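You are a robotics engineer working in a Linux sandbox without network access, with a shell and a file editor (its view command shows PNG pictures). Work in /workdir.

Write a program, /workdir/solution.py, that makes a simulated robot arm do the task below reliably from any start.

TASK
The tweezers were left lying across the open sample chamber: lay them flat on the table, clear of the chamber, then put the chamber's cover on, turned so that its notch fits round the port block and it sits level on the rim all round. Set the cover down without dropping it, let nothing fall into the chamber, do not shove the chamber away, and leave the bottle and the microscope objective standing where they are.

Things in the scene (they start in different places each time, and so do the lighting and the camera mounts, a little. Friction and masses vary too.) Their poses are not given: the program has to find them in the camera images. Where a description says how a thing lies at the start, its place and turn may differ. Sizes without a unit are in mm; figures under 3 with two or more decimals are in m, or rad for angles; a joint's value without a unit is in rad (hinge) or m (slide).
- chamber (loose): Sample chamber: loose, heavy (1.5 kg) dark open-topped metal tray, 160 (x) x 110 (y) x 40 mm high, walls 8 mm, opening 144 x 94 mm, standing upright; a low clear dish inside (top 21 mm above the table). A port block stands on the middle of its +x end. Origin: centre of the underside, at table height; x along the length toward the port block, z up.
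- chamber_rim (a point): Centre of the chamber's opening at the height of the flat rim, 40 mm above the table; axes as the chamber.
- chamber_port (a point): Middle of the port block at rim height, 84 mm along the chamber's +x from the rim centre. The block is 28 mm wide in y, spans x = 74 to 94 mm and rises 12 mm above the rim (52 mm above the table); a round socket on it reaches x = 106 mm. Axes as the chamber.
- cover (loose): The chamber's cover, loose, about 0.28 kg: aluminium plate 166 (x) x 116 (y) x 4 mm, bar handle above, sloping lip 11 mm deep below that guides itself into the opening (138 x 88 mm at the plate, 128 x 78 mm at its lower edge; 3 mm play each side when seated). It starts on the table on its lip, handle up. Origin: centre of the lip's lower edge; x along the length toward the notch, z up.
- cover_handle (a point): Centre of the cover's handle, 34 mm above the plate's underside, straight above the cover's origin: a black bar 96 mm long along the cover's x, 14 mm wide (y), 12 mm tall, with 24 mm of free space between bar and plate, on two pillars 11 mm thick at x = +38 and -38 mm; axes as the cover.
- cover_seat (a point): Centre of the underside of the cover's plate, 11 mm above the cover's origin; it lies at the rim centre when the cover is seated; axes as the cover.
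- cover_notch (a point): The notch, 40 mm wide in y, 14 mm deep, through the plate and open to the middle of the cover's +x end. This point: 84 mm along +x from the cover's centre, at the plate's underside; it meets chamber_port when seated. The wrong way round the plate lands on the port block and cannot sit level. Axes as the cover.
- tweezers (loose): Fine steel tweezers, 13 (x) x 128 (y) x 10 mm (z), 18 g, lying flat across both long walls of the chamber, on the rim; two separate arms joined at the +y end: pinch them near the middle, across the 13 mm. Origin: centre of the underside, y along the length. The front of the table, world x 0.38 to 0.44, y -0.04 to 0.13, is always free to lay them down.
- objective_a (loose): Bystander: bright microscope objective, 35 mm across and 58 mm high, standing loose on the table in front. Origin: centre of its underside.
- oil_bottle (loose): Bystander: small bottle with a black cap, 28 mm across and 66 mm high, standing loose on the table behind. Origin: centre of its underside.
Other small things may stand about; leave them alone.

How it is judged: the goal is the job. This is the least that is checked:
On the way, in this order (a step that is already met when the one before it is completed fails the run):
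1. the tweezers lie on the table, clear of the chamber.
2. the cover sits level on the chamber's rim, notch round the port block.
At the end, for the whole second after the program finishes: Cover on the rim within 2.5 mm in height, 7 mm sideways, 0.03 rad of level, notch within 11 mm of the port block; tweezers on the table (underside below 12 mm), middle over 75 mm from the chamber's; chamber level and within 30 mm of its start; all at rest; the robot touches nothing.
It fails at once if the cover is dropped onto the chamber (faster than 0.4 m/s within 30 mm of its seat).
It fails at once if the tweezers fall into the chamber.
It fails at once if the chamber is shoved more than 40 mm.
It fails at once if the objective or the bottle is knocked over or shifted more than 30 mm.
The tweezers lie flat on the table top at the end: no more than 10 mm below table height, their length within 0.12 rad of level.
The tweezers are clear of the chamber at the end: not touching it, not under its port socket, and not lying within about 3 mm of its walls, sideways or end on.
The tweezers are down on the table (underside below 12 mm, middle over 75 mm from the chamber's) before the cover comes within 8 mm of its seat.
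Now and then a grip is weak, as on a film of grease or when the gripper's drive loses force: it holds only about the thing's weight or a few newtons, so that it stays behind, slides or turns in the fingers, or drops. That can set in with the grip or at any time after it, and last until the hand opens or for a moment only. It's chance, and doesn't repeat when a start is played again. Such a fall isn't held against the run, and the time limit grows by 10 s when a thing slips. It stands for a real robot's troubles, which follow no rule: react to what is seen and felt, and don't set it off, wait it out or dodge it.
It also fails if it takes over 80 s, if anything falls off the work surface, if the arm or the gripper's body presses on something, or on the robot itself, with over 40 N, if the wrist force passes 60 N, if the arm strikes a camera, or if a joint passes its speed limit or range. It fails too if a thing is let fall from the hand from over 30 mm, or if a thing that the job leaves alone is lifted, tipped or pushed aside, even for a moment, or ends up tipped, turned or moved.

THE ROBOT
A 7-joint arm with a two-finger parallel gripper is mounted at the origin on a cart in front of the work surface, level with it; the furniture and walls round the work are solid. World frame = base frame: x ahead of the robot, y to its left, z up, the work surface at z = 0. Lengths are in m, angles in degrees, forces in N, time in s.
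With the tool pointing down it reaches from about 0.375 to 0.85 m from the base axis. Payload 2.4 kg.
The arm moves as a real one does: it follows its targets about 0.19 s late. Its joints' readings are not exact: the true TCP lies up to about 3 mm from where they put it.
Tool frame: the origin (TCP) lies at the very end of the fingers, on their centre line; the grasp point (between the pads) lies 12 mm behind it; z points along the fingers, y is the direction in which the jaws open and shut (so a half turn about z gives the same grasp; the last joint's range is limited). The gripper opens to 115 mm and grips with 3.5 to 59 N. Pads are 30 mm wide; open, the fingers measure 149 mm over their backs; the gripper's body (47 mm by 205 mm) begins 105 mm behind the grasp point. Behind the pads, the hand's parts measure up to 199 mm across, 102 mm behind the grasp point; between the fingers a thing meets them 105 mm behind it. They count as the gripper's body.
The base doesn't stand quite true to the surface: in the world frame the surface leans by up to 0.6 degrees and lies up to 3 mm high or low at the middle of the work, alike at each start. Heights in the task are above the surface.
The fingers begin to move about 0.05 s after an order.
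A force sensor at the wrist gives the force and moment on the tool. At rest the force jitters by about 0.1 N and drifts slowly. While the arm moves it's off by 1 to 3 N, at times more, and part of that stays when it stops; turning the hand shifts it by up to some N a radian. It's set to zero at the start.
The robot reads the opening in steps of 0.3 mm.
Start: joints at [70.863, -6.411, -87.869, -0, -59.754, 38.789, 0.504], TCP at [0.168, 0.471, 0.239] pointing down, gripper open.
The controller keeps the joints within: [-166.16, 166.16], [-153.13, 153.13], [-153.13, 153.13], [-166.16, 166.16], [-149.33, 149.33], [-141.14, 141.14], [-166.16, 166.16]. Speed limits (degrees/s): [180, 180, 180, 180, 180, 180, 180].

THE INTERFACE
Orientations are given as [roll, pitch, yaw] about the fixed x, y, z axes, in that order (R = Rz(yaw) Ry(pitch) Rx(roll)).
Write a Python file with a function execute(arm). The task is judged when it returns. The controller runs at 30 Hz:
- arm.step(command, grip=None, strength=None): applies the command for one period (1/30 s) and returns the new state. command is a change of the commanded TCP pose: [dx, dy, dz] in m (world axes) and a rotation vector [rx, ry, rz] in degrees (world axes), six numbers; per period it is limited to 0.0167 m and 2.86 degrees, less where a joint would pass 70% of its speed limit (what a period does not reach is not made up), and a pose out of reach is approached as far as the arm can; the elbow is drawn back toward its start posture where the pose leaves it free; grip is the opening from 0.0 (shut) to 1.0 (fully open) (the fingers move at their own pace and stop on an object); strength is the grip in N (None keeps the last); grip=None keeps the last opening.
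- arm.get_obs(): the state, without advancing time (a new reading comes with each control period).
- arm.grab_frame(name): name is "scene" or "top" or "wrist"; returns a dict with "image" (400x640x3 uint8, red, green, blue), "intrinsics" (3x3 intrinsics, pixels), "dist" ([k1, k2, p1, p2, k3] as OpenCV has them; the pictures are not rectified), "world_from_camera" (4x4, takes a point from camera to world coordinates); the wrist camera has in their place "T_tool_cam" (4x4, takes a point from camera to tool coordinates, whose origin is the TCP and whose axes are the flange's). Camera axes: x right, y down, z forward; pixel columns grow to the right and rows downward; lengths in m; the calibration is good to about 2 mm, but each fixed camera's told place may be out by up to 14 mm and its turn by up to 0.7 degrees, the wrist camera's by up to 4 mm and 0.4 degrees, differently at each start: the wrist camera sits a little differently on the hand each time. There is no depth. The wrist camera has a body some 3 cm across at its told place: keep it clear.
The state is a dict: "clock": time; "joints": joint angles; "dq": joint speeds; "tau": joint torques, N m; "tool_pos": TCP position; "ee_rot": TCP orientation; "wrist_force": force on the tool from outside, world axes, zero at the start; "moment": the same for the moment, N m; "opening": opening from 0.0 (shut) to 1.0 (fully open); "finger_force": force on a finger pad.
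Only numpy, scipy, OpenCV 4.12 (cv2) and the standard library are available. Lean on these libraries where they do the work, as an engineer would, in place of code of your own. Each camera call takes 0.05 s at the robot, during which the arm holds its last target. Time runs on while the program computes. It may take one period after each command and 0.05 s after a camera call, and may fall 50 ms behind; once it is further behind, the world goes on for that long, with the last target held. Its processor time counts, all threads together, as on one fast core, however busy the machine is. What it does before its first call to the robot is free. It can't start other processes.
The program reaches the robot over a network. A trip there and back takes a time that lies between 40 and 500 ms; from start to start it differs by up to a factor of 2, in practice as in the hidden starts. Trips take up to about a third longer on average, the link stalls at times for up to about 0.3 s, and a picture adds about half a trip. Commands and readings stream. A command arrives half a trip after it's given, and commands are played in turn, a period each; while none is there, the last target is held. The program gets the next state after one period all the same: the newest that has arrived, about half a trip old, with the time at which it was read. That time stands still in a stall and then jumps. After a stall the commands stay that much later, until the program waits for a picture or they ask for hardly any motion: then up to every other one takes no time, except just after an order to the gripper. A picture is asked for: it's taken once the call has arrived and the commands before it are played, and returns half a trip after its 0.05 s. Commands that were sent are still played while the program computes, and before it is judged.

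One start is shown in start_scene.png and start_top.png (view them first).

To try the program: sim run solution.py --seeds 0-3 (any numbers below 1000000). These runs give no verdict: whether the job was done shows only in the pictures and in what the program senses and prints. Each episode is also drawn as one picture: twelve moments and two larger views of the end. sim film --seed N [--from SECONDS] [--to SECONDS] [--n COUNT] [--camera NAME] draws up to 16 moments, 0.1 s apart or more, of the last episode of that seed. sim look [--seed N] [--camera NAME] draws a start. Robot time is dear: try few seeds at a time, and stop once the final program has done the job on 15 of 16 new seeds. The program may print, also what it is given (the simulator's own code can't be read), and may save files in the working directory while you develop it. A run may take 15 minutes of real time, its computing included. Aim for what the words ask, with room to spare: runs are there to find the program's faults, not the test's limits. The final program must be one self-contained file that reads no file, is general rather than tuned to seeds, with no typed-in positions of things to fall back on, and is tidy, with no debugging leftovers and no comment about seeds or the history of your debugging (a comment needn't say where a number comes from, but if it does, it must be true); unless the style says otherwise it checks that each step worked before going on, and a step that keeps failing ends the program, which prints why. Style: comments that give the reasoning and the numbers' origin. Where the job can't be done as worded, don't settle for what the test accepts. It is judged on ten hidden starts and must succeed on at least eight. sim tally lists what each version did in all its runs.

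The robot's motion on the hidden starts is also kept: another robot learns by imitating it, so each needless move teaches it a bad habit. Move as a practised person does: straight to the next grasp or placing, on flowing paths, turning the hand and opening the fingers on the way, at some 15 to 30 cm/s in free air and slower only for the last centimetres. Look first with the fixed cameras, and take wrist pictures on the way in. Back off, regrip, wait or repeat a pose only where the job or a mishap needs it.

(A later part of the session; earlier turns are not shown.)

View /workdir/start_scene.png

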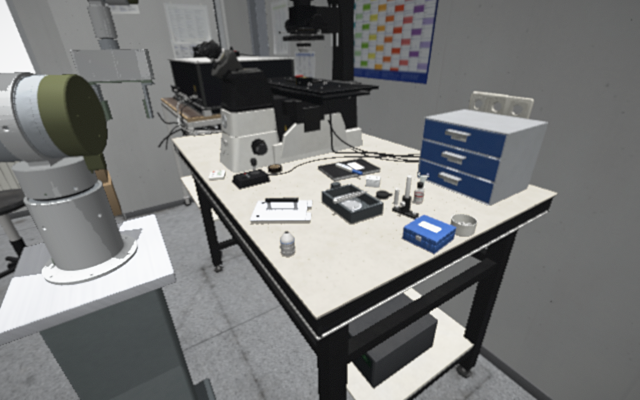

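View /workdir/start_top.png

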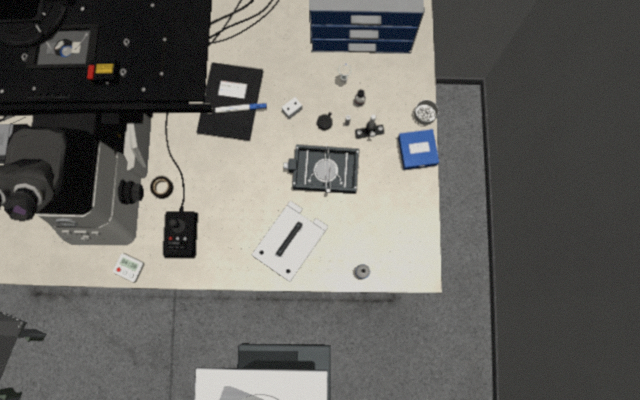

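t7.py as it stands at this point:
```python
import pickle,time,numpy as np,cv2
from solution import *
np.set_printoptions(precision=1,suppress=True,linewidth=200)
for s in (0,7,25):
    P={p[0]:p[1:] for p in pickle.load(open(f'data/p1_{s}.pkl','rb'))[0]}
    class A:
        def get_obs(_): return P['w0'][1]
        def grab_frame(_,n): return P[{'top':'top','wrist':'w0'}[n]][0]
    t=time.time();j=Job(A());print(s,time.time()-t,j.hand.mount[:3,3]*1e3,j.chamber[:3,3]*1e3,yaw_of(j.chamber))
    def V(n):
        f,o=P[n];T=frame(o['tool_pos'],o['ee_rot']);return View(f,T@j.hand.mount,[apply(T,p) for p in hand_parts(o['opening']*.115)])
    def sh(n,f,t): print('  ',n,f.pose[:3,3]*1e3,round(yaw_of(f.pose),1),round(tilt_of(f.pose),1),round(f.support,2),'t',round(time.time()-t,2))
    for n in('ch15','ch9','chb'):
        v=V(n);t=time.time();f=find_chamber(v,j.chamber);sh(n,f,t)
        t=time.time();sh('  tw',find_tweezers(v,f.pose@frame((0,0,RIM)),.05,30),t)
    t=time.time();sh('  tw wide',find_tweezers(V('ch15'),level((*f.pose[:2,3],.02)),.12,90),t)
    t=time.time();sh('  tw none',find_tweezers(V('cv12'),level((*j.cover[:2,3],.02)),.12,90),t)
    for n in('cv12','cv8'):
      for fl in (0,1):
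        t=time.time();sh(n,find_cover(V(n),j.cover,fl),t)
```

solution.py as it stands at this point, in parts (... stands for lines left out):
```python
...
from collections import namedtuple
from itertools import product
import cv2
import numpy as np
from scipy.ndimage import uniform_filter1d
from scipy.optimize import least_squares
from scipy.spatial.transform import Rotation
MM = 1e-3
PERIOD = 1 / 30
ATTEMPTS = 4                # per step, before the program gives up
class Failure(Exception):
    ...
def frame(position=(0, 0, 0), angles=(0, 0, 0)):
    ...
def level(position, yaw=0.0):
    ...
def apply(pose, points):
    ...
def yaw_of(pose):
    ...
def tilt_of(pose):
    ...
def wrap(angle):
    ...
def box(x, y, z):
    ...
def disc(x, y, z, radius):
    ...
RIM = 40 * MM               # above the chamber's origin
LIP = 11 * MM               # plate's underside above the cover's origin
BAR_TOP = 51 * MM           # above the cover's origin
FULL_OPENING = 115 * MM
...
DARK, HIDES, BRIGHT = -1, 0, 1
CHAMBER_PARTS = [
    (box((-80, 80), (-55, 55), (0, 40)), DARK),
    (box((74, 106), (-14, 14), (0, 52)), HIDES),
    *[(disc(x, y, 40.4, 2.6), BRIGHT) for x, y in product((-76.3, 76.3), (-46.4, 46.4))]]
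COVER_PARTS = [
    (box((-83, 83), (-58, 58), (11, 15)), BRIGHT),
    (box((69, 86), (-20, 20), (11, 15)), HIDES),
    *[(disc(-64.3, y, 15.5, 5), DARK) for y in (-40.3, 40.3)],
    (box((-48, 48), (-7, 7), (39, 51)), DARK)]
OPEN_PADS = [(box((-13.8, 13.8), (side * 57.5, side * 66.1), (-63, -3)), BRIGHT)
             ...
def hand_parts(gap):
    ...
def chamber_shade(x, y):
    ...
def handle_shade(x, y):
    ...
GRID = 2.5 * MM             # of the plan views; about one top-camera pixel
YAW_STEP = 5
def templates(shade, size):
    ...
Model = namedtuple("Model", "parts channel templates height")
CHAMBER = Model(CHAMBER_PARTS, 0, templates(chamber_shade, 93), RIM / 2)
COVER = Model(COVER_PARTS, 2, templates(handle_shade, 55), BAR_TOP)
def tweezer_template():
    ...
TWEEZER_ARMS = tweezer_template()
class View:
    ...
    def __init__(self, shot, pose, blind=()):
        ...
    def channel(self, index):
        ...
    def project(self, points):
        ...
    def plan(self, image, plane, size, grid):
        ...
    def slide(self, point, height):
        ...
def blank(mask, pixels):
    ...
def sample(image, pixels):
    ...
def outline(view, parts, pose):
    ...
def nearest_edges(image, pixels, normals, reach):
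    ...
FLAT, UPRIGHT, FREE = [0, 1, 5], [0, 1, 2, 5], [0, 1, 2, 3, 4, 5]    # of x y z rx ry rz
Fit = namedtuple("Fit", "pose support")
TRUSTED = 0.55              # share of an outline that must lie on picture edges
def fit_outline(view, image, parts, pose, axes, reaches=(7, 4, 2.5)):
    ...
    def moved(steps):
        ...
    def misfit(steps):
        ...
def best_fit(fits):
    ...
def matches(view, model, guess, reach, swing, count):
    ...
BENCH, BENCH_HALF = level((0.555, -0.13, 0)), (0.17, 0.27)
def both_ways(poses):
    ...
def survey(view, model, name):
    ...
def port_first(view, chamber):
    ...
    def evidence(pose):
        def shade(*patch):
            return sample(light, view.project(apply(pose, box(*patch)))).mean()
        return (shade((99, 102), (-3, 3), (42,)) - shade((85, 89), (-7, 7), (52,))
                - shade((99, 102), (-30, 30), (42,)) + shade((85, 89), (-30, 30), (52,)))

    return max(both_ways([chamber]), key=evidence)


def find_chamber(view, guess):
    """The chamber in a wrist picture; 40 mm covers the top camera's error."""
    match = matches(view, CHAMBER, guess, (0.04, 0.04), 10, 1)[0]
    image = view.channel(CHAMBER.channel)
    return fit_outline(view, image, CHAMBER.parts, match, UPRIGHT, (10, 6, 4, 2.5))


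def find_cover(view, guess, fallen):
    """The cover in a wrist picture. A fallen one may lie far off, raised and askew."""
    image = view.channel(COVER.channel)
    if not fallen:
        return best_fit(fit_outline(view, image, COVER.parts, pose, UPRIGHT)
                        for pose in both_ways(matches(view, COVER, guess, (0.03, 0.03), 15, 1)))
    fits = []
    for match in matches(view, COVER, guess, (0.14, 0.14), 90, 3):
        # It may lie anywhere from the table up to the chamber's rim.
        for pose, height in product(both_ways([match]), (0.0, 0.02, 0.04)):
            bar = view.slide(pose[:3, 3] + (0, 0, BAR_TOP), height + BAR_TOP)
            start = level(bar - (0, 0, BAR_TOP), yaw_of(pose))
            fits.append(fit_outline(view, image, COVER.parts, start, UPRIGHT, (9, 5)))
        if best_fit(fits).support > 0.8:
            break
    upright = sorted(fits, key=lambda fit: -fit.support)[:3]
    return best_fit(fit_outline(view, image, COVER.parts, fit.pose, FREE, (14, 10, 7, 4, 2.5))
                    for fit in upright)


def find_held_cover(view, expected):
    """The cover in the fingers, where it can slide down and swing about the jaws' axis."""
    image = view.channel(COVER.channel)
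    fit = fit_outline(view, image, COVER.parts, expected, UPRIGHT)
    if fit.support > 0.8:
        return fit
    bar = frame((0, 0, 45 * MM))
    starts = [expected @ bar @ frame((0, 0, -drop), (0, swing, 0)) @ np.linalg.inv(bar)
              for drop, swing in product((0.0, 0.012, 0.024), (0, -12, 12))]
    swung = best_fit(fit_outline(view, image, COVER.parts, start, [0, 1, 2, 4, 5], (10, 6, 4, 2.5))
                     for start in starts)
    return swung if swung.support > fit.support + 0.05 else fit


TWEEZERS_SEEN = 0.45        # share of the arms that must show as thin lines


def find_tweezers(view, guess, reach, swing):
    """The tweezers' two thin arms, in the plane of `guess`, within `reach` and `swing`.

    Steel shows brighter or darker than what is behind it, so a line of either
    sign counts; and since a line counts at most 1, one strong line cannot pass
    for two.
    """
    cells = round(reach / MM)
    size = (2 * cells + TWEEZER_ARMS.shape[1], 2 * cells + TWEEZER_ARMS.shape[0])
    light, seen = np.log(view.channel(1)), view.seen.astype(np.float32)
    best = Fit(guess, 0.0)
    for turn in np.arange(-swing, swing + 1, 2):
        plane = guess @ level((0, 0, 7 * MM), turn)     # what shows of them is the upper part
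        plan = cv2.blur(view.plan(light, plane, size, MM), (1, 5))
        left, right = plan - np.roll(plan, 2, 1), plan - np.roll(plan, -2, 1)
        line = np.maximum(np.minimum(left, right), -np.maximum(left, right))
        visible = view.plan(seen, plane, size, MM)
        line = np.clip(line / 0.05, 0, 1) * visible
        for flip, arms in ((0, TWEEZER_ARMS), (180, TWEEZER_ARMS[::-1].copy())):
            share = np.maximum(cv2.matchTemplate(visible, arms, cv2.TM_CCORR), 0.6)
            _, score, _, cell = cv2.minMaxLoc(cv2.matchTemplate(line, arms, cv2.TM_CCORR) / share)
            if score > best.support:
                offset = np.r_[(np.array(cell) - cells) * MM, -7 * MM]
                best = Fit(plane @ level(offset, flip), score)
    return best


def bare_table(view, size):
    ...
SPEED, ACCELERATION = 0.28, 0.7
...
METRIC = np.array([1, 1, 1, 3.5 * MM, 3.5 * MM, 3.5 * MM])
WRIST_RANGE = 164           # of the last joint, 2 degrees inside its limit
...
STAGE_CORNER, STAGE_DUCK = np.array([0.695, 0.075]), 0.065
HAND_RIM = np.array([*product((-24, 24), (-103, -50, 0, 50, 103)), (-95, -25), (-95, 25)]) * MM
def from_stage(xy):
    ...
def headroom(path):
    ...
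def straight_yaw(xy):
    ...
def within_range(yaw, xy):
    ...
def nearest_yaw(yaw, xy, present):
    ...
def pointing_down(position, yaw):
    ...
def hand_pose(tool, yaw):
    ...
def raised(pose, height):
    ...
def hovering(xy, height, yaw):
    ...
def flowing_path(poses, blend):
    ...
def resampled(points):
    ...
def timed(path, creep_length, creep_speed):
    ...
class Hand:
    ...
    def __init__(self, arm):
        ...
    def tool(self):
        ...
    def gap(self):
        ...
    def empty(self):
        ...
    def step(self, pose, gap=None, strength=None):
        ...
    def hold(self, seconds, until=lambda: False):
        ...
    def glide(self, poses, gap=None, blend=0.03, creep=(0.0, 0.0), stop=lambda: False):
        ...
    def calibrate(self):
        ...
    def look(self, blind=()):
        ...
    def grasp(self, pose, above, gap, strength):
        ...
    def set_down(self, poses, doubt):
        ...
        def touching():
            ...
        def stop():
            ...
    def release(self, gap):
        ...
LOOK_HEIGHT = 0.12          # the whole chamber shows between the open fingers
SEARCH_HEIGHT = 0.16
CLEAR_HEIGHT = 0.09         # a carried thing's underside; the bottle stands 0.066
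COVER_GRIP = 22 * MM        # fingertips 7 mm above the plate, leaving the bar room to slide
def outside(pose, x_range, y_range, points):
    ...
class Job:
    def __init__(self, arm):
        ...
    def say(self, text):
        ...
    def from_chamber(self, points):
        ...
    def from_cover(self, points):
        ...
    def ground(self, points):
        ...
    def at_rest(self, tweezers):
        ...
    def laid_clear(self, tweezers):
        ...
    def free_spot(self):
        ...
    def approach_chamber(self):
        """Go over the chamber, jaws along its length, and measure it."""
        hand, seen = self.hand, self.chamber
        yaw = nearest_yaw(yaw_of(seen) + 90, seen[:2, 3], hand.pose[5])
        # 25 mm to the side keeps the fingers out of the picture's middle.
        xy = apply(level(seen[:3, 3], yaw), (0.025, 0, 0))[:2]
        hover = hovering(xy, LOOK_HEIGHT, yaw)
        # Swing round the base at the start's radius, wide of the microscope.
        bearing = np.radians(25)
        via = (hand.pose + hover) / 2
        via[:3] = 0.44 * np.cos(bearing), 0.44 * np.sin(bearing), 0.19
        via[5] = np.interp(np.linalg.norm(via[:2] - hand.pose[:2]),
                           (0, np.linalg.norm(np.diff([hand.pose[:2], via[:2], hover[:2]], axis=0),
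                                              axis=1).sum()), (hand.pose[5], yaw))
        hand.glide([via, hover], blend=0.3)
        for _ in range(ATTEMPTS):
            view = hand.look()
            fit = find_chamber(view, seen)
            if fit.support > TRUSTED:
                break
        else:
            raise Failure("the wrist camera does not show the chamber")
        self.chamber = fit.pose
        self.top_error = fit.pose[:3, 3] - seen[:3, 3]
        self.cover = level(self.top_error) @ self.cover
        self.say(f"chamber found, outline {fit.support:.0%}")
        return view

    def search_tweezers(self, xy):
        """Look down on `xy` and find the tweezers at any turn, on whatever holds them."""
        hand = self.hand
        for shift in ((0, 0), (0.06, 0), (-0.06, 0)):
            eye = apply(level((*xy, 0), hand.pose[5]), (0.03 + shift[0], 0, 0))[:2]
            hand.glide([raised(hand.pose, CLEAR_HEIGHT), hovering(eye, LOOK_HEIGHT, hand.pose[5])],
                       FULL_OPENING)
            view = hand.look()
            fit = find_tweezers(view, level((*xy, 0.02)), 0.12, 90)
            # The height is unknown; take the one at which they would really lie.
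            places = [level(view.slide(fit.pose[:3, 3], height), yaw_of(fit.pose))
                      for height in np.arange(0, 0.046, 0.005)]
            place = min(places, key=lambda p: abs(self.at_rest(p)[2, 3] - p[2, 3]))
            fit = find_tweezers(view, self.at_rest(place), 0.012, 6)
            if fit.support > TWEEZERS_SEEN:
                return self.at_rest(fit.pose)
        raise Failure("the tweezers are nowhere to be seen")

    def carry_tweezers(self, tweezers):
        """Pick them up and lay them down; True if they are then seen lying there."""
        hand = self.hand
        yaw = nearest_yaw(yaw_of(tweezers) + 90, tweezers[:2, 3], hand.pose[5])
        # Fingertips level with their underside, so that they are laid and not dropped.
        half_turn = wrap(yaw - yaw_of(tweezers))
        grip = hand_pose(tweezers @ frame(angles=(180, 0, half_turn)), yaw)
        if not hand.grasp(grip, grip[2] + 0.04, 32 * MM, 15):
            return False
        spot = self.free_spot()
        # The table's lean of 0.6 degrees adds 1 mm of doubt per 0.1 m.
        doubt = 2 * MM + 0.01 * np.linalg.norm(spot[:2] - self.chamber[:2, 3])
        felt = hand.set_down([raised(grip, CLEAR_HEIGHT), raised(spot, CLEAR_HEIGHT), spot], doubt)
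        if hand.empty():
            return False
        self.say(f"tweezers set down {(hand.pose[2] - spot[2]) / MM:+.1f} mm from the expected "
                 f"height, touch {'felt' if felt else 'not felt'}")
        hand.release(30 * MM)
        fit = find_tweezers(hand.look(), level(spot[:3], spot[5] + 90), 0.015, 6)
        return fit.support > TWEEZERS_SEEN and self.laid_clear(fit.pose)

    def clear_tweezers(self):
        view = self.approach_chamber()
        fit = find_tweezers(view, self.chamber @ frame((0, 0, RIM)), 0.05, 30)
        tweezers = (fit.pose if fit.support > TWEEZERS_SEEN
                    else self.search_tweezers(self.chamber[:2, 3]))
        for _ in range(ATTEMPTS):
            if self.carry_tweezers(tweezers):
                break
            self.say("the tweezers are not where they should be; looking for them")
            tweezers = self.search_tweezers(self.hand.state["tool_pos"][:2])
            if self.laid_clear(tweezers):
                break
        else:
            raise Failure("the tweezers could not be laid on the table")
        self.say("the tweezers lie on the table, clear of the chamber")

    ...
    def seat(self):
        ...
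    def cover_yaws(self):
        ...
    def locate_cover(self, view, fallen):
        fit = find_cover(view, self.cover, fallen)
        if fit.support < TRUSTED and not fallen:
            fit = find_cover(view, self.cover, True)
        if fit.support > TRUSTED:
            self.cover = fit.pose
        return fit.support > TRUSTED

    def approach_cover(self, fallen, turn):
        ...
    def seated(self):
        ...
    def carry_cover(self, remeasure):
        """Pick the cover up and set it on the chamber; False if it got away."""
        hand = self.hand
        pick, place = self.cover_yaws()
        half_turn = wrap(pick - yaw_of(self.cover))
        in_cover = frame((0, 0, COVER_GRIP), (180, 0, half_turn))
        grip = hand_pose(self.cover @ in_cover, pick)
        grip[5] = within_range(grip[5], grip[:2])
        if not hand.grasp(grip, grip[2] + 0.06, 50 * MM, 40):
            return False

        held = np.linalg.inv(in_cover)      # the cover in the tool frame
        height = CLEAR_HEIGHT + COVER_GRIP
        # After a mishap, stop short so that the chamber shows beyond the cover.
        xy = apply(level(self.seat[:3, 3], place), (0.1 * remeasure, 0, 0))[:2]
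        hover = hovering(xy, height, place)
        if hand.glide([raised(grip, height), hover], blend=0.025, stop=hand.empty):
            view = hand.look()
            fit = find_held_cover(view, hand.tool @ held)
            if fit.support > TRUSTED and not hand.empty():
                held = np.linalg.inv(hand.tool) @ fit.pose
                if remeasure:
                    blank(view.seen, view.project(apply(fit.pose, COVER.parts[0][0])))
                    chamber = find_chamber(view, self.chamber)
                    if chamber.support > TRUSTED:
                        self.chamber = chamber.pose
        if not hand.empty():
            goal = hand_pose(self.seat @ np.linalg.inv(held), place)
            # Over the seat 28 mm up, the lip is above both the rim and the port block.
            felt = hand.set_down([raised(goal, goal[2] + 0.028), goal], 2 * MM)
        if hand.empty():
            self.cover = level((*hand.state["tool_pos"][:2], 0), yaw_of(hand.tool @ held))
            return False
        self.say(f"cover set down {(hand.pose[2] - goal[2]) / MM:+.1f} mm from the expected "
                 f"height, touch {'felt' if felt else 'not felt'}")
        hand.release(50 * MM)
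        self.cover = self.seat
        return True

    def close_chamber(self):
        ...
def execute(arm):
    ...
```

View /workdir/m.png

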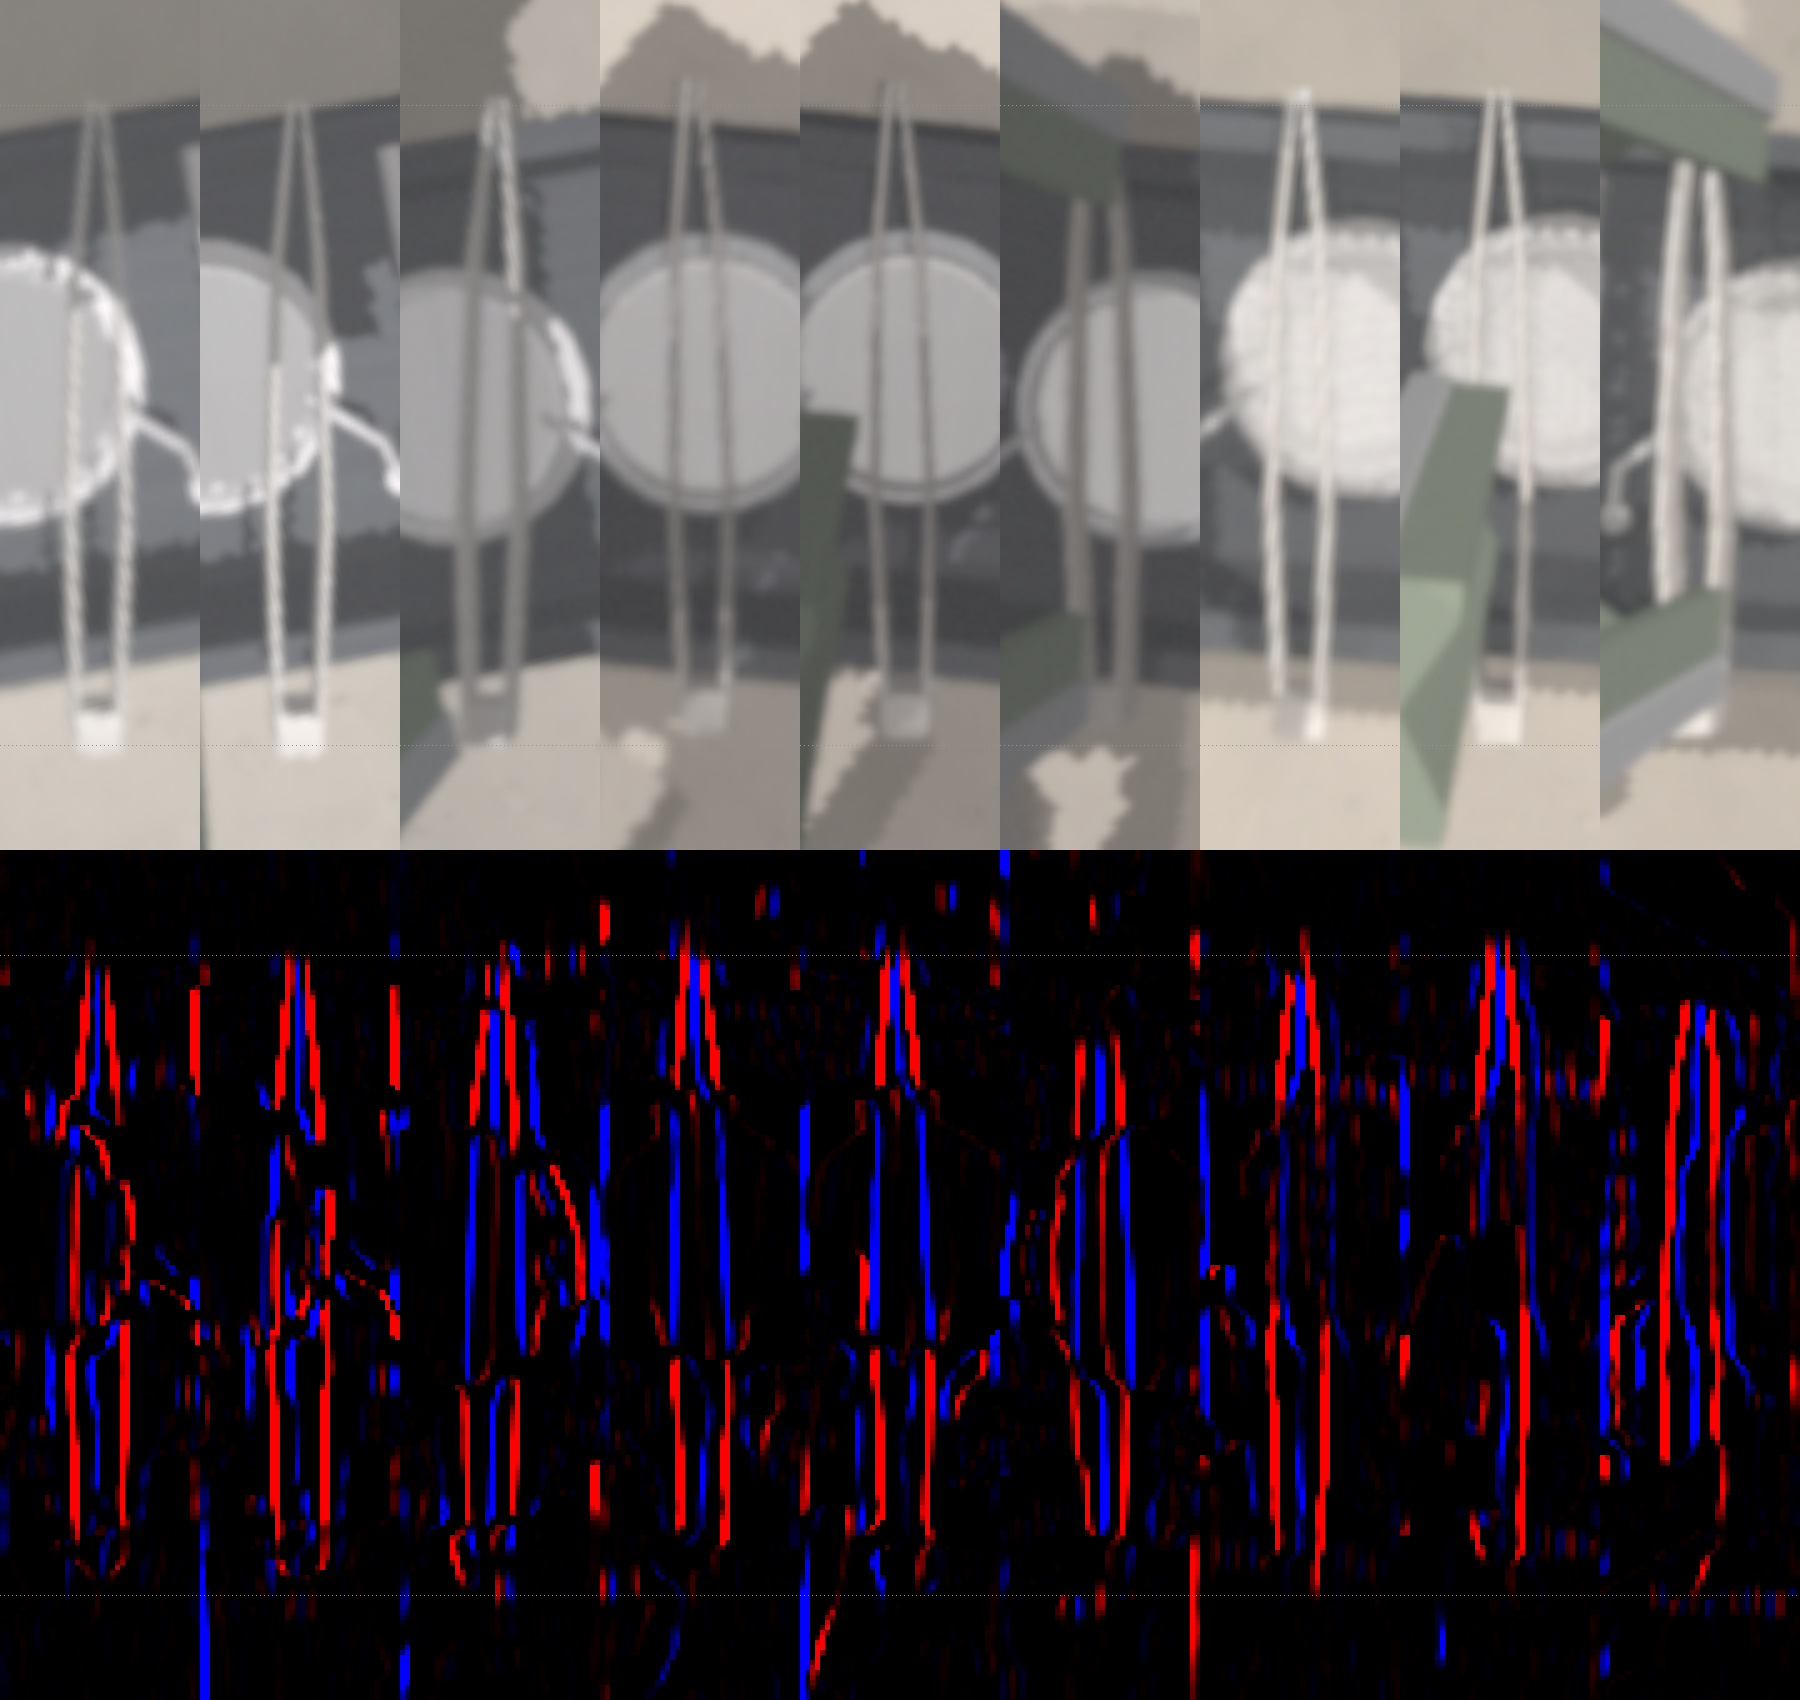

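```bash
cd /workdir; python3 - <<'E'
s=open('solution.py').read()
def rep(a,b):
    global s
    assert s.count(a)==1,a
    s=s.replace(a,b)
rep('''    cells = round(reach / MM)
    size = (2 * cells + TWEEZER_ARMS.shape[1], 2 * cells + TWEEZER_ARMS.shape[0])
''','''    cells = np.round(np.array(reach) / MM).astype(int)
    size = tuple((2 * cells + TWEEZER_ARMS.shape[::-1]).tolist())
''')
rep('''        visible = view.plan(seen, plane, size, MM)
        line = np.clip(line / 0.05, 0, 1) * visible
''','''        # What the fingers hide counts a little, neither for a match nor against it.
        line = np.where(view.plan(seen, plane, size, MM) > 0.5, np.clip(line / 0.05, 0, 1), 0.3)
''')
rep('''            share = np.maximum(cv2.matchTemplate(visible, arms, cv2.TM_CCORR), 0.6)
''','')
rep("cv2.TM_CCORR) / share)","cv2.TM_CCORR))")
rep("0.02)), 0.12, 90)","0.02)), (0.12, 0.12), 90)")
rep("(place), 0.012, 6)","(place), (0.012, 0.015), 6)")
rep("+ 90), 0.015, 6)","+ 90), (0.015, 0.02), 6)")
rep("RIM)), 0.05, 30)","RIM)), (0.06, 0.017), 30)")
rep("        fit = find_tweezers(view, self.chamber @","        # To span the 94 mm opening they must be within 17 mm of centred.\n        fit = find_tweezers(view, self.chamber @")
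open('solution.py','w').write(s)
E
sed -i 's/,\.05,30/,(.06,.017),30/; s/,\.12,90/,(.12,.12),90/' t7.py t8.py; python3 t7.py | grep tw
cat > dev.py <<'E'
import sys,pickle,time,os,traceback,numpy as np
sys.path.insert(0,'/workdir')
import solution as S
class Rec:
    def __init__(s,arm): s.arm=arm;s.log=[];s.pics=[]
    def get_obs(s): return s.arm.get_obs()
    def step(s,c,grip=None,strength=None):
        o=s.arm.step(c,grip,strength); s.log.append((np.array(c),grip,o)); return o
    def grab_frame(s,n):
        f=s.arm.grab_frame(n); s.pics.append((n,f,s.arm.get_obs(),len(s.log))); return f
for n in ('find_tweezers','find_cover','find_held_cover','find_chamber'):
    def w(fn,n=n):
        def g(v,guess,*a):
            r=fn(v,guess,*a); e=np.linalg.inv(guess)@r.pose
            print('      ',n,'sup %.2f'%r.support,(r.pose[:3,3]*1e3).round(1),'yaw %.1f'%S.yaw_of(r.pose),'vs guess',(e[:3,3]*1e3).round(1),'%.1f tilt %.1f'%(S.yaw_of(e),S.tilt_of(e))); return r
        return g
    setattr(S,n,w(getattr(S,n)))
def execute(arm,cls=Rec):
    np.set_printoptions(suppress=True)
    r=cls(arm)
    try: S.execute(r)
    finally:
        k=int(r.pics[0][1]['image'][::50,::50].sum())
        print('rec',k,'delay %.2f'%(r.pics[1][2]['clock']-r.pics[0][2]['clock'])); pickle.dump((r.pics,r.log),open(f'data/r_{k}.pkl','wb'))
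E
sim run dev.py --seeds 0,8
```

```text
     tw [582.9 -72.4  41.5] 24.2 0.0 0.69 t 0.04
     tw [583.  -72.3  42. ] 24.3 0.0 0.74 t 0.04
     tw [581.4 -72.5  42.4] 24.3 0.0 0.7 t 0.04
     tw wide [581.2 -63.1  20. ] 26.0 0.0 0.56 t 0.29
     tw none [ 535.7 -301.7   20. ] -16.0 0.0 0.32 t 0.26
     tw [ 468.  -158.6   40.1] 37.9 0.0 0.71 t 0.04
     tw [ 469.3 -159.8   40.7] 38.0 0.0 0.72 t 0.03
     tw [ 470.6 -160.    41.4] 38.0 0.0 0.63 t 0.03
     tw wide [ 469.  -161.2   20. ] 36.0 0.0 0.65 t 0.25
     tw none [655.8  78.   20. ] -156.0 0.0 0.36 t 0.26
     tw [550.8  14.5  42.3] 42.7 0.0 0.75 t 0.03
     tw [554.   11.   42.6] 42.7 0.0 0.63 t 0.03
     tw [545.   19.3  44. ] 42.6 0.0 0.61 t 0.03
     tw wide [540.1  23.9  20. ] 44.0 0.0 0.63 t 0.25
     tw none [ 517.1 -178.3   20. ] 12.0 0.0 0.32 t 0.28
seed 0: ran (18.35 s, 0.23 s of it while the program computed)
  peaks (forces smoothed over 0.04 s; joint_speed as a share of its limit): {'wrist_N': 48.62, 'joint_speed': 0.41}
  printed:
           find_chamber sup 0.99 [567.4 -82.3   2. ] yaw 14.2 vs guess [-9.3 -0.   2. ] 0.5 tilt 0.0
      4.1 s  chamber found, outline 99%
           find_tweezers sup 0.64 [580. -69.  42.] yaw 24.2 vs guess [15.5  9.8  0. ] 10.0 tilt 0.0
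      7.8 s  tweezers set down +0.6 mm from the expected height, touch felt
           find_tweezers sup 0.56 [ 437.7 -194.5    2. ] yaw 9.2 vs guess [ 1. -5.  0.] -0.0 tilt 0.0
      8.4 s  the tweezers lie on the table, clear of the chamber
           find_cover sup 0.92 [ 535.7 -304.5   -0.1] yaw 73.8 vs guess [-0.1 -0.9 -2.1] 0.6 tilt 0.0
           find_held_cover sup 0.81 [569.  -83.7  92.1] yaw 14.3 vs guess [ 1.  -0.2  0.9] 0.2 tilt 0.0
     15.5 s  cover set down +0.3 mm from the expected height, touch felt
           find_cover sup 0.88 [567.7 -82.2  31.1] yaw 14.1 vs guess [0.4 0.1 0. ] -0.0 tilt 0.0
     17.0 s  cover from its seat: [0.4 0.1 0. ] mm, tilt 0.0, turn -0.0 degrees
     17.0 s  the cover sits on the rim, its notch round the port block
    rec 38711 delay 0.15
seed 8: ran (20.58 s, 0.52 s of it while the program computed)
  peaks (forces smoothed over 0.04 s; joint_speed as a share of its limit): {'wrist_N': 42.71, 'joint_speed': 0.48}
  printed:
           find_chamber sup 0.97 [456.5 -20.2   1.8] yaw 57.4 vs guess [3.3 2.5 1.8] 0.2 tilt 0.0
      4.0 s  chamber found, outline 97%
           find_tweezers sup 0.71 [458.1 -22.9  41.8] yaw 49.4 vs guess [-1.4 -2.8  0. ] -8.0 tilt 0.0
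      7.6 s  tweezers set down +2.5 mm from the expected height, touch felt
           find_tweezers sup 0.57 [ 578.4 -115.     1.8] yaw 32.4 vs guess [ 0.2  7.  -0. ] -2.0 tilt 0.0
      8.2 s  the tweezers lie on the table, clear of the chamber
           find_cover sup 0.93 [ 509.9 -261.3   -0.9] yaw -61.8 vs guess [-2.3 -0.9 -2.7] 0.1 tilt 0.0
           find_held_cover sup 0.70 [456.9 -22.4  93.7] yaw 57.4 vs guess [-0.5  0.1  1. ] 0.1 tilt 0.0
     17.6 s  cover set down -0.5 mm from the expected height, touch felt
           find_cover sup 0.92 [458.3 -20.4  30.6] yaw 57.3 vs guess [ 0.8 -1.6 -0.2] -0.1 tilt 0.0
     19.2 s  cover from its seat: [ 0.8 -1.6 -0.2] mm, tilt 0.0, turn -0.1 degrees
     19.2 s  the cover sits on the rim, its notch round the port block
    rec 38812 delay 0.16
seed 0 drawn, picture: /workdir/pics/film_9_0.png
seed 8 drawn, picture: /workdir/pics/film_9_8.png
2 run
```

View /workdir/pics/film_9_0.png

```bash
cd /workdir; cat > show.py <<'E'
import pickle,sys,numpy as np,cv2
np.set_printoptions(precision=1,suppress=True,linewidth=200)
P,L=pickle.load(open(f'data/r_{sys.argv[1]}.pkl','rb'))
pos=np.cumsum([l[0][:3] for l in L],0); off=P[2][2]['tool_pos']-pos[P[2][3]-1]
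for a in sys.argv[2:]:
    t0,t1=map(float,a.split('-'))
    for p,(c,g,o) in zip(pos,L):
        if t0<=o['clock']<=t1: print('%.2f'%o['clock'],'cmdz %.1f'%((p+off)[2]*1e3),o['tool_pos']*1e3,o['wrist_force'],'open %.1f ff %.1f'%(o['opening']*115,o['finger_force']),g or '')
    print()
ims=[(255*(p[1]['image']/255.)**.75).astype(np.uint8) for p in P[2:]]; ims+=[0*ims[0]]*(-len(ims)%3)
cv2.imwrite('m.png',np.vstack([np.hstack(ims[i:i+3]) for i in range(0,len(ims),3)])[...,::-1])
E
python3 show.py 38711 4.6-5.8 7.0-8.2 14.6-16
```

View /workdir/m.png

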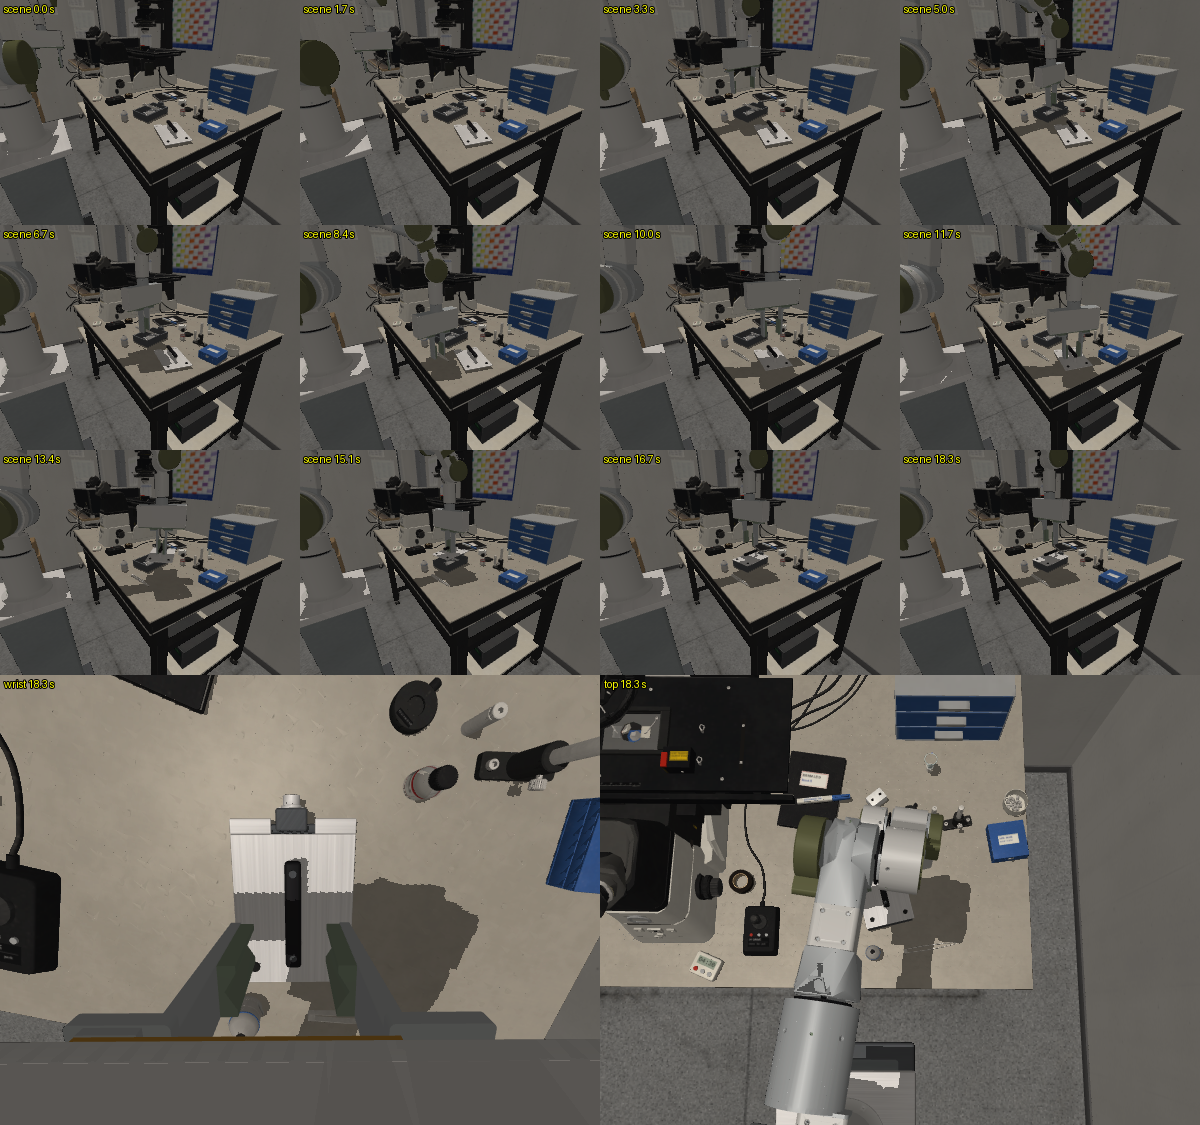

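```text
4.60 cmdz 77.0 [585.3 -91.4 117. ] [-1.7  0.1  0.2] open 72.9 ff 0.0 
4.63 cmdz 71.5 [584.3 -88.9 112.7] [-1.6 -0.2 -0.4] open 69.0 ff 0.0 
4.67 cmdz 66.7 [583.5 -85.7 106.9] [-2.7 -2.4 -0.1] open 63.8 ff 0.0 
4.70 cmdz 62.4 [583.1 -83.7 103.2] [-3.2 -2.3  0.4] open 60.5 ff 0.0 
4.74 cmdz 59.0 [582.7 -80.3  96.8] [-2.2 -1.6  0.7] open 55.6 ff 0.0 
4.78 cmdz 56.1 [582.2 -77.6  91.3] [-3.5 -1.3  0.3] open 51.4 ff 0.0 
4.80 cmdz 53.8 [581.8 -75.8  87.1] [-3.3 -0.8 -1. ] open 48.1 ff 0.0 
4.84 cmdz 51.9 [581.  -73.3  80. ] [-3.  -0.6 -0.7] open 43.2 ff 0.0 
4.88 cmdz 50.2 [580.3 -71.9  74.6] [-2.8 -1.1 -0.9] open 38.9 ff 0.0 
4.90 cmdz 48.5 [579.9 -71.2  70.9] [-2.3 -1.1 -0.3] open 36.3 ff 0.0 
4.94 cmdz 46.8 [579.4 -70.4  65.3] [-2.  -0.1 -0.1] open 33.7 ff 0.0 
4.97 cmdz 45.3 [579.2 -70.   61.6] [-2.8 -1.1 -1. ] open 32.7 ff 0.0 
4.99 cmdz 44.0 [579.2 -69.9  59.9] [-1.8 -0.4 -0.8] open 32.7 ff 0.0 
5.03 cmdz 43.1 [579.4 -69.8  56.5] [-2.5 -0.8 -1.3] open 32.4 ff 0.0 
5.07 cmdz 42.5 [579.7 -69.8  54.2] [-2.6 -1.2 -1.8] open 32.1 ff 0.0 
5.10 cmdz 42.2 [580.1 -69.8  52.3] [-3.8 -0.4 -1.4] open 32.1 ff 0.0 
5.13 cmdz 42.0 [580.4 -69.9  50.5] [-3.8 -0.9 -1.5] open 32.1 ff 0.0 
5.17 cmdz 42.0 [580.6 -69.9  48.5] [-3.1 -1.9 -1. ] open 32.1 ff 0.0 
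5.20 cmdz 42.0 [580.6 -69.9  47.4] [-2.7 -1.5 -1. ] open 32.1 ff 0.0 
5.23 cmdz 42.0 [580.5 -69.9  46. ] [-2.5 -1.2 -0.6] open 32.1 ff 0.0 
5.28 cmdz 42.0 [580.3 -69.8  44.6] [-2.9 -1.2 -0.8] open 32.1 ff 0.0 
5.31 cmdz 42.0 [580.2 -69.8  43.7] [-2.6 -1.  -1.2] open 32.1 ff 0.0 
5.33 cmdz 42.0 [580.2 -69.8  43.3] [-2.9 -0.5 -1. ] open 32.1 ff 0.0 
5.36 cmdz 42.0 [580.2 -69.8  43. ] [-3.  -0.4 -0.4] open 32.1 ff 0.0 
5.41 cmdz 42.0 [580.5 -69.8  42.7] [-3.  -0.2 -0.7] open 30.1 ff 0.0 
5.44 cmdz 42.0 [580.6 -69.8  42.6] [-3.  -0.6 -0.2] open 27.1 ff 0.0 
5.47 cmdz 42.0 [580.7 -69.8  42.5] [-2.9 -0.6 -0.3] open 23.6 ff 0.0 
5.49 cmdz 42.0 [580.8 -69.7  42.5] [-2.8 -0.7 -0.2] open 21.6 ff 0.0 
5.54 cmdz 42.0 [580.8 -69.7  42.4] [-2.8 -0.6 -0.2] open 15.7 ff 0.0 
5.57 cmdz 42.0 [580.7 -69.7  42.4] [-2.7 -0.8 -0.3] open 12.4 ff 0.3 
5.60 cmdz 42.0 [580.7 -69.7  42.3] [-3.  -0.7 -0. ] open 12.1 ff 15.0 
5.63 cmdz 42.5 [580.7 -69.7  42.3] [-3.  -0.6  0.2] open 12.1 ff 15.0 
5.67 cmdz 43.2 [580.7 -69.7  42.3] [-2.9 -0.6  0.3] open 12.1 ff 15.0 
5.71 cmdz 44.4 [580.7 -69.7  42.3] [-2.9 -0.8  0.6] open 12.1 ff 15.0 
5.74 cmdz 46.4 [580.7 -69.7  42.2] [-2.9 -0.7  0.8] open 12.1 ff 15.0 
5.78 cmdz 49.1 [580.7 -69.7  42.2] [-3.  -0.7  0.8] open 12.1 ff 15.0 

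7.01 cmdz 30.1 [ 449.7 -183.7   83.7] [-2.5 -1.3  1.9] open 12.1 ff 15.0 
7.04 cmdz 24.3 [ 446.5 -185.5   78.5] [-2.8 -1.6  1.6] open 12.1 ff 15.0 
7.06 cmdz 19.4 [ 445.1 -186.2   75.5] [-3.1 -1.   1.1] open 12.1 ff 15.0 
7.10 cmdz 15.2 [ 442.2 -187.6   67.7] [-3.   0.1  1. ] open 12.1 ff 15.0 
7.13 cmdz 11.8 [ 441.2 -188.5   61. ] [-3.6  0.3  1.8] open 12.1 ff 15.0 
7.17 cmdz 9.2 [ 440.8 -189.3   53.8] [-1.5  1.3  2.3] open 12.1 ff 15.0 
7.21 cmdz 7.3 [ 439.7 -189.8   44.6] [-2.1 -0.1 -0.2] open 12.1 ff 15.0 
7.24 cmdz 5.9 [ 438.3 -189.7   37.4] [-1.9  0.5 -2.3] open 12.1 ff 15.0 
7.27 cmdz 5.0 [ 437.3 -189.5   32.3] [-3.1  0.9 -1.7] open 12.1 ff 15.0 
7.30 cmdz 4.4 [ 436.2 -189.3   26.3] [-2.5 -0.1 -2. ] open 12.1 ff 15.0 
7.34 cmdz 3.9 [ 435.5 -189.3   20. ] [-0.7 -0.7 -1.2] open 12.1 ff 15.0 
7.38 cmdz 3.4 [ 435.3 -189.4   16.1] [-1.7  0.1 -1.5] open 12.1 ff 15.0 
7.40 cmdz 2.9 [ 435.4 -189.5   13.6] [-2.4  0.3 -0.3] open 12.1 ff 15.0 
7.43 cmdz 2.4 [ 435.5 -189.7   11.1] [-2.3  0.5 -1.2] open 12.1 ff 15.0 
7.46 cmdz 1.9 [ 435.7 -189.8    9.6] [-2.2  0.7 -1. ] open 12.1 ff 15.0 
7.49 cmdz 1.4 [ 435.9 -190.1    8.1] [-2.1  0.2 -0.2] open 12.1 ff 15.0 
7.53 cmdz 0.9 [ 436.3 -190.3    6.7] [-1.8  0.3 -0.8] open 12.1 ff 15.0 
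7.57 cmdz 0.4 [ 436.5 -190.5    5.8] [-1.8  0.2 -1. ] open 12.1 ff 15.0 
7.61 cmdz -0.1 [ 436.8 -190.6    4.9] [-1.9 -0.1 -0.9] open 12.1 ff 15.0 
7.64 cmdz -0.6 [ 436.9 -190.7    4.3] [-2.  -0.2 -0.7] open 12.1 ff 15.0 
7.66 cmdz -1.1 [ 436.9 -190.7    4. ] [-2.1 -0.2 -0.6] open 12.1 ff 15.0 
7.69 cmdz -1.6 [ 436.9 -190.8    3.3] [-2.3  0.1 -0.3] open 12.1 ff 15.0 
7.73 cmdz -2.1 [ 436.8 -190.8    2.7] [-3.7  0.1 18.6] open 12.1 ff 27.2 
7.77 cmdz 2.7 [ 437.3 -191.2    2.8] [-2.6 -0.3  0.9] open 12.1 ff 15.3 
7.81 cmdz 2.7 [ 437.3 -191.2    2.7] [-3.9  0.8  9.5] open 12.1 ff 20.8 0.2608695652173913
7.83 cmdz 2.7 [ 437.3 -191.3    2.7] [-4.2  1.1  8.1] open 12.1 ff 19.6 
7.87 cmdz 2.7 [ 437.3 -191.3    2.7] [-5.   1.  13.1] open 12.1 ff 22.7 
7.90 cmdz 2.7 [ 437.4 -191.3    2.7] [-5.4  1.5 15.3] open 12.1 ff 24.0 
7.94 cmdz 2.7 [ 436.4 -191.4    2.7] [-9.3 -0.2 21.3] open 14.1 ff 10.5 
7.97 cmdz 2.7 [ 435.  -191.6    2.7] [-13.9  -1.9  26.1] open 17.0 ff 13.3 
7.99 cmdz 2.7 [ 434.1 -191.7    2.8] [-16.4  -3.   26.8] open 18.6 ff 13.6 
8.03 cmdz 2.7 [ 431.9 -192.1    2.9] [-18.9  -4.9  31.2] open 23.2 ff 16.0 
8.07 cmdz 2.7 [ 430.3 -192.3    3. ] [-20.3  -4.4  33.8] open 26.5 ff 17.2 
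8.10 cmdz 2.7 [ 429.5 -192.4    3. ] [-20.2  -5.1  35.3] open 28.1 ff 17.8 
8.13 cmdz 2.7 [ 429.1 -192.5    3.1] [-20.6  -5.5  35.4] open 29.1 ff 18.0 
8.17 cmdz 2.7 [ 428.9 -192.5    3.1] [-20.7  -5.3  35.6] open 29.4 ff 18.0 

14.62 cmdz 110.7 [567.9 -83.4 113.1] [ 2.5 -2.5 -2.8] open 13.1 ff 40.0 
14.65 cmdz 109.4 [567.9 -83.3 113. ] [ 2.5 -2.4 -2.8] open 13.1 ff 40.0 
14.69 cmdz 107.5 [567.9 -83.2 113. ] [ 2.5 -2.3 -2.8] open 13.1 ff 40.0 
14.72 cmdz 104.8 [567.9 -83.2 112.9] [ 2.5 -2.4 -2.7] open 13.1 ff 40.0 
14.75 cmdz 101.3 [567.9 -83.1 112.9] [ 2.5 -2.4 -2.7] open 13.1 ff 40.0 
14.78 cmdz 97.1 [567.9 -83.1 112.7] [ 2.7 -2.3 -2.3] open 13.1 ff 40.0 
14.82 cmdz 92.0 [567.9 -83.  112.3] [ 2.1 -2.1 -2.1] open 13.1 ff 40.0 
14.85 cmdz 86.4 [567.9 -83.  111.7] [ 2.2 -2.2 -2.3] open 13.1 ff 40.0 
14.88 cmdz 80.6 [567.8 -82.9 110.5] [ 2.5 -3.1 -2.3] open 13.1 ff 40.0 
14.91 cmdz 74.9 [567.5 -82.9 109. ] [ 1.7 -3.  -2.2] open 13.1 ff 40.0 
14.95 cmdz 69.5 [567.3 -82.7 105.7] [ 1.8 -2.6 -1.8] open 13.1 ff 40.0 
14.98 cmdz 64.9 [567.2 -82.6 102.2] [ 1.7 -2.  -2.4] open 13.1 ff 40.0 
15.03 cmdz 61.0 [567.2 -82.5  96.8] [ 2.1 -2.9 -2.6] open 13.1 ff 40.0 
15.05 cmdz 57.9 [567.1 -82.4  93.2] [ 1.9 -3.  -1. ] open 13.1 ff 40.0 
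15.08 cmdz 55.6 [566.7 -82.2  88. ] [ 1.9 -1.  -2. ] open 13.1 ff 40.0 
15.12 cmdz 53.9 [566.1 -82.   81.2] [ 2.  -1.7 -2.7] open 13.1 ff 40.0 
15.16 cmdz 52.8 [565.4 -81.9  75.7] [ 1.3 -1.2 -3.3] open 13.1 ff 40.0 
15.18 cmdz 52.0 [564.9 -81.8  71.8] [ 2.6 -1.  -3.4] open 13.1 ff 40.0 
15.22 cmdz 51.4 [564.3 -81.6  66. ] [ 2.7 -1.5 -3.8] open 13.1 ff 40.0 
15.26 cmdz 50.9 [564.  -81.6  62.2] [ 2.  -2.2 -4.3] open 13.1 ff 40.0 
15.29 cmdz 50.4 [564.  -81.6  59.1] [ 2.2 -1.6 -4.1] open 13.1 ff 40.0 
15.32 cmdz 49.9 [564.1 -81.6  57.3] [ 1.7 -2.3 -4.1] open 13.1 ff 40.0 
15.35 cmdz 49.4 [564.5 -81.6  55.5] [ 2.7 -2.7 -4.2] open 13.1 ff 40.0 
15.38 cmdz 48.9 [564.9 -81.7  54.2] [ 2.5 -2.8 -3.1] open 13.1 ff 40.0 
15.43 cmdz 48.4 [565.5 -81.8  53.1] [ 3.1 -2.1 -2.7] open 13.1 ff 40.0 
15.46 cmdz 48.0 [566.  -81.8  52.5] [ 2.3 -1.8 -0.7] open 13.1 ff 40.0 
15.49 cmdz 47.7 [566.2 -81.9  52.5] [ 0.6 -1.9  0.4] open 13.1 ff 40.0 
15.53 cmdz 47.3 [566.8 -82.   52.5] [ 1.1 -2.3  3.8] open 13.1 ff 40.0 
15.54 cmdz 51.1 [567.  -82.   52.5] [ 0.7 -2.4  6.6] open 13.1 ff 40.0 
15.58 cmdz 51.1 [567.2 -82.   52.4] [ 0.2 -2.1  9.8] open 13.1 ff 40.0 0.43478260869565216
15.62 cmdz 51.1 [567.2 -82.   52.4] [-0.4 -1.8 12.7] open 13.1 ff 40.0 
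15.64 cmdz 51.1 [567.2 -82.   52.4] [-0.8 -1.8 14.1] open 13.1 ff 40.0 
15.68 cmdz 51.1 [567.2 -82.   52.4] [-0.6 -1.6 11.7] open 13.1 ff 16.1 
15.72 cmdz 51.1 [568.3 -82.2  51.5] [ 5.2 -2.8  0.3] open 15.7 ff 0.0 
15.76 cmdz 51.1 [567.8 -82.   50.3] [ 4.3 -1.8 -1.4] open 19.0 ff 0.0 
15.78 cmdz 51.1 [566.8 -82.   49.9] [ 2.5 -1.8 -1.7] open 21.6 ff 0.0 
15.82 cmdz 51.5 [566.4 -82.   50.1] [ 0.5 -2.  -0.7] open 25.5 ff 0.0 0.43478260869565216
15.86 cmdz 52.2 [568.3 -82.2  50.8] [ 4.2 -1.9 -0.4] open 30.4 ff 0.0 
15.88 cmdz 53.5 [568.6 -82.2  51.1] [ 4.3 -2.   0.3] open 33.4 ff 0.0 
15.92 cmdz 55.4 [567.8 -82.1  50.9] [ 2.8 -1.8 -0.4] open 37.6 ff 0.0 
15.96 cmdz 58.1 [567.2 -82.   50.2] [ 2.4 -1.9 -1. ] open 42.5 ff 0.0 
15.99 cmdz 61.6 [567.1 -82.   50. ] [ 2.5 -2.1 -0.9] open 46.1 ff 0.0
```

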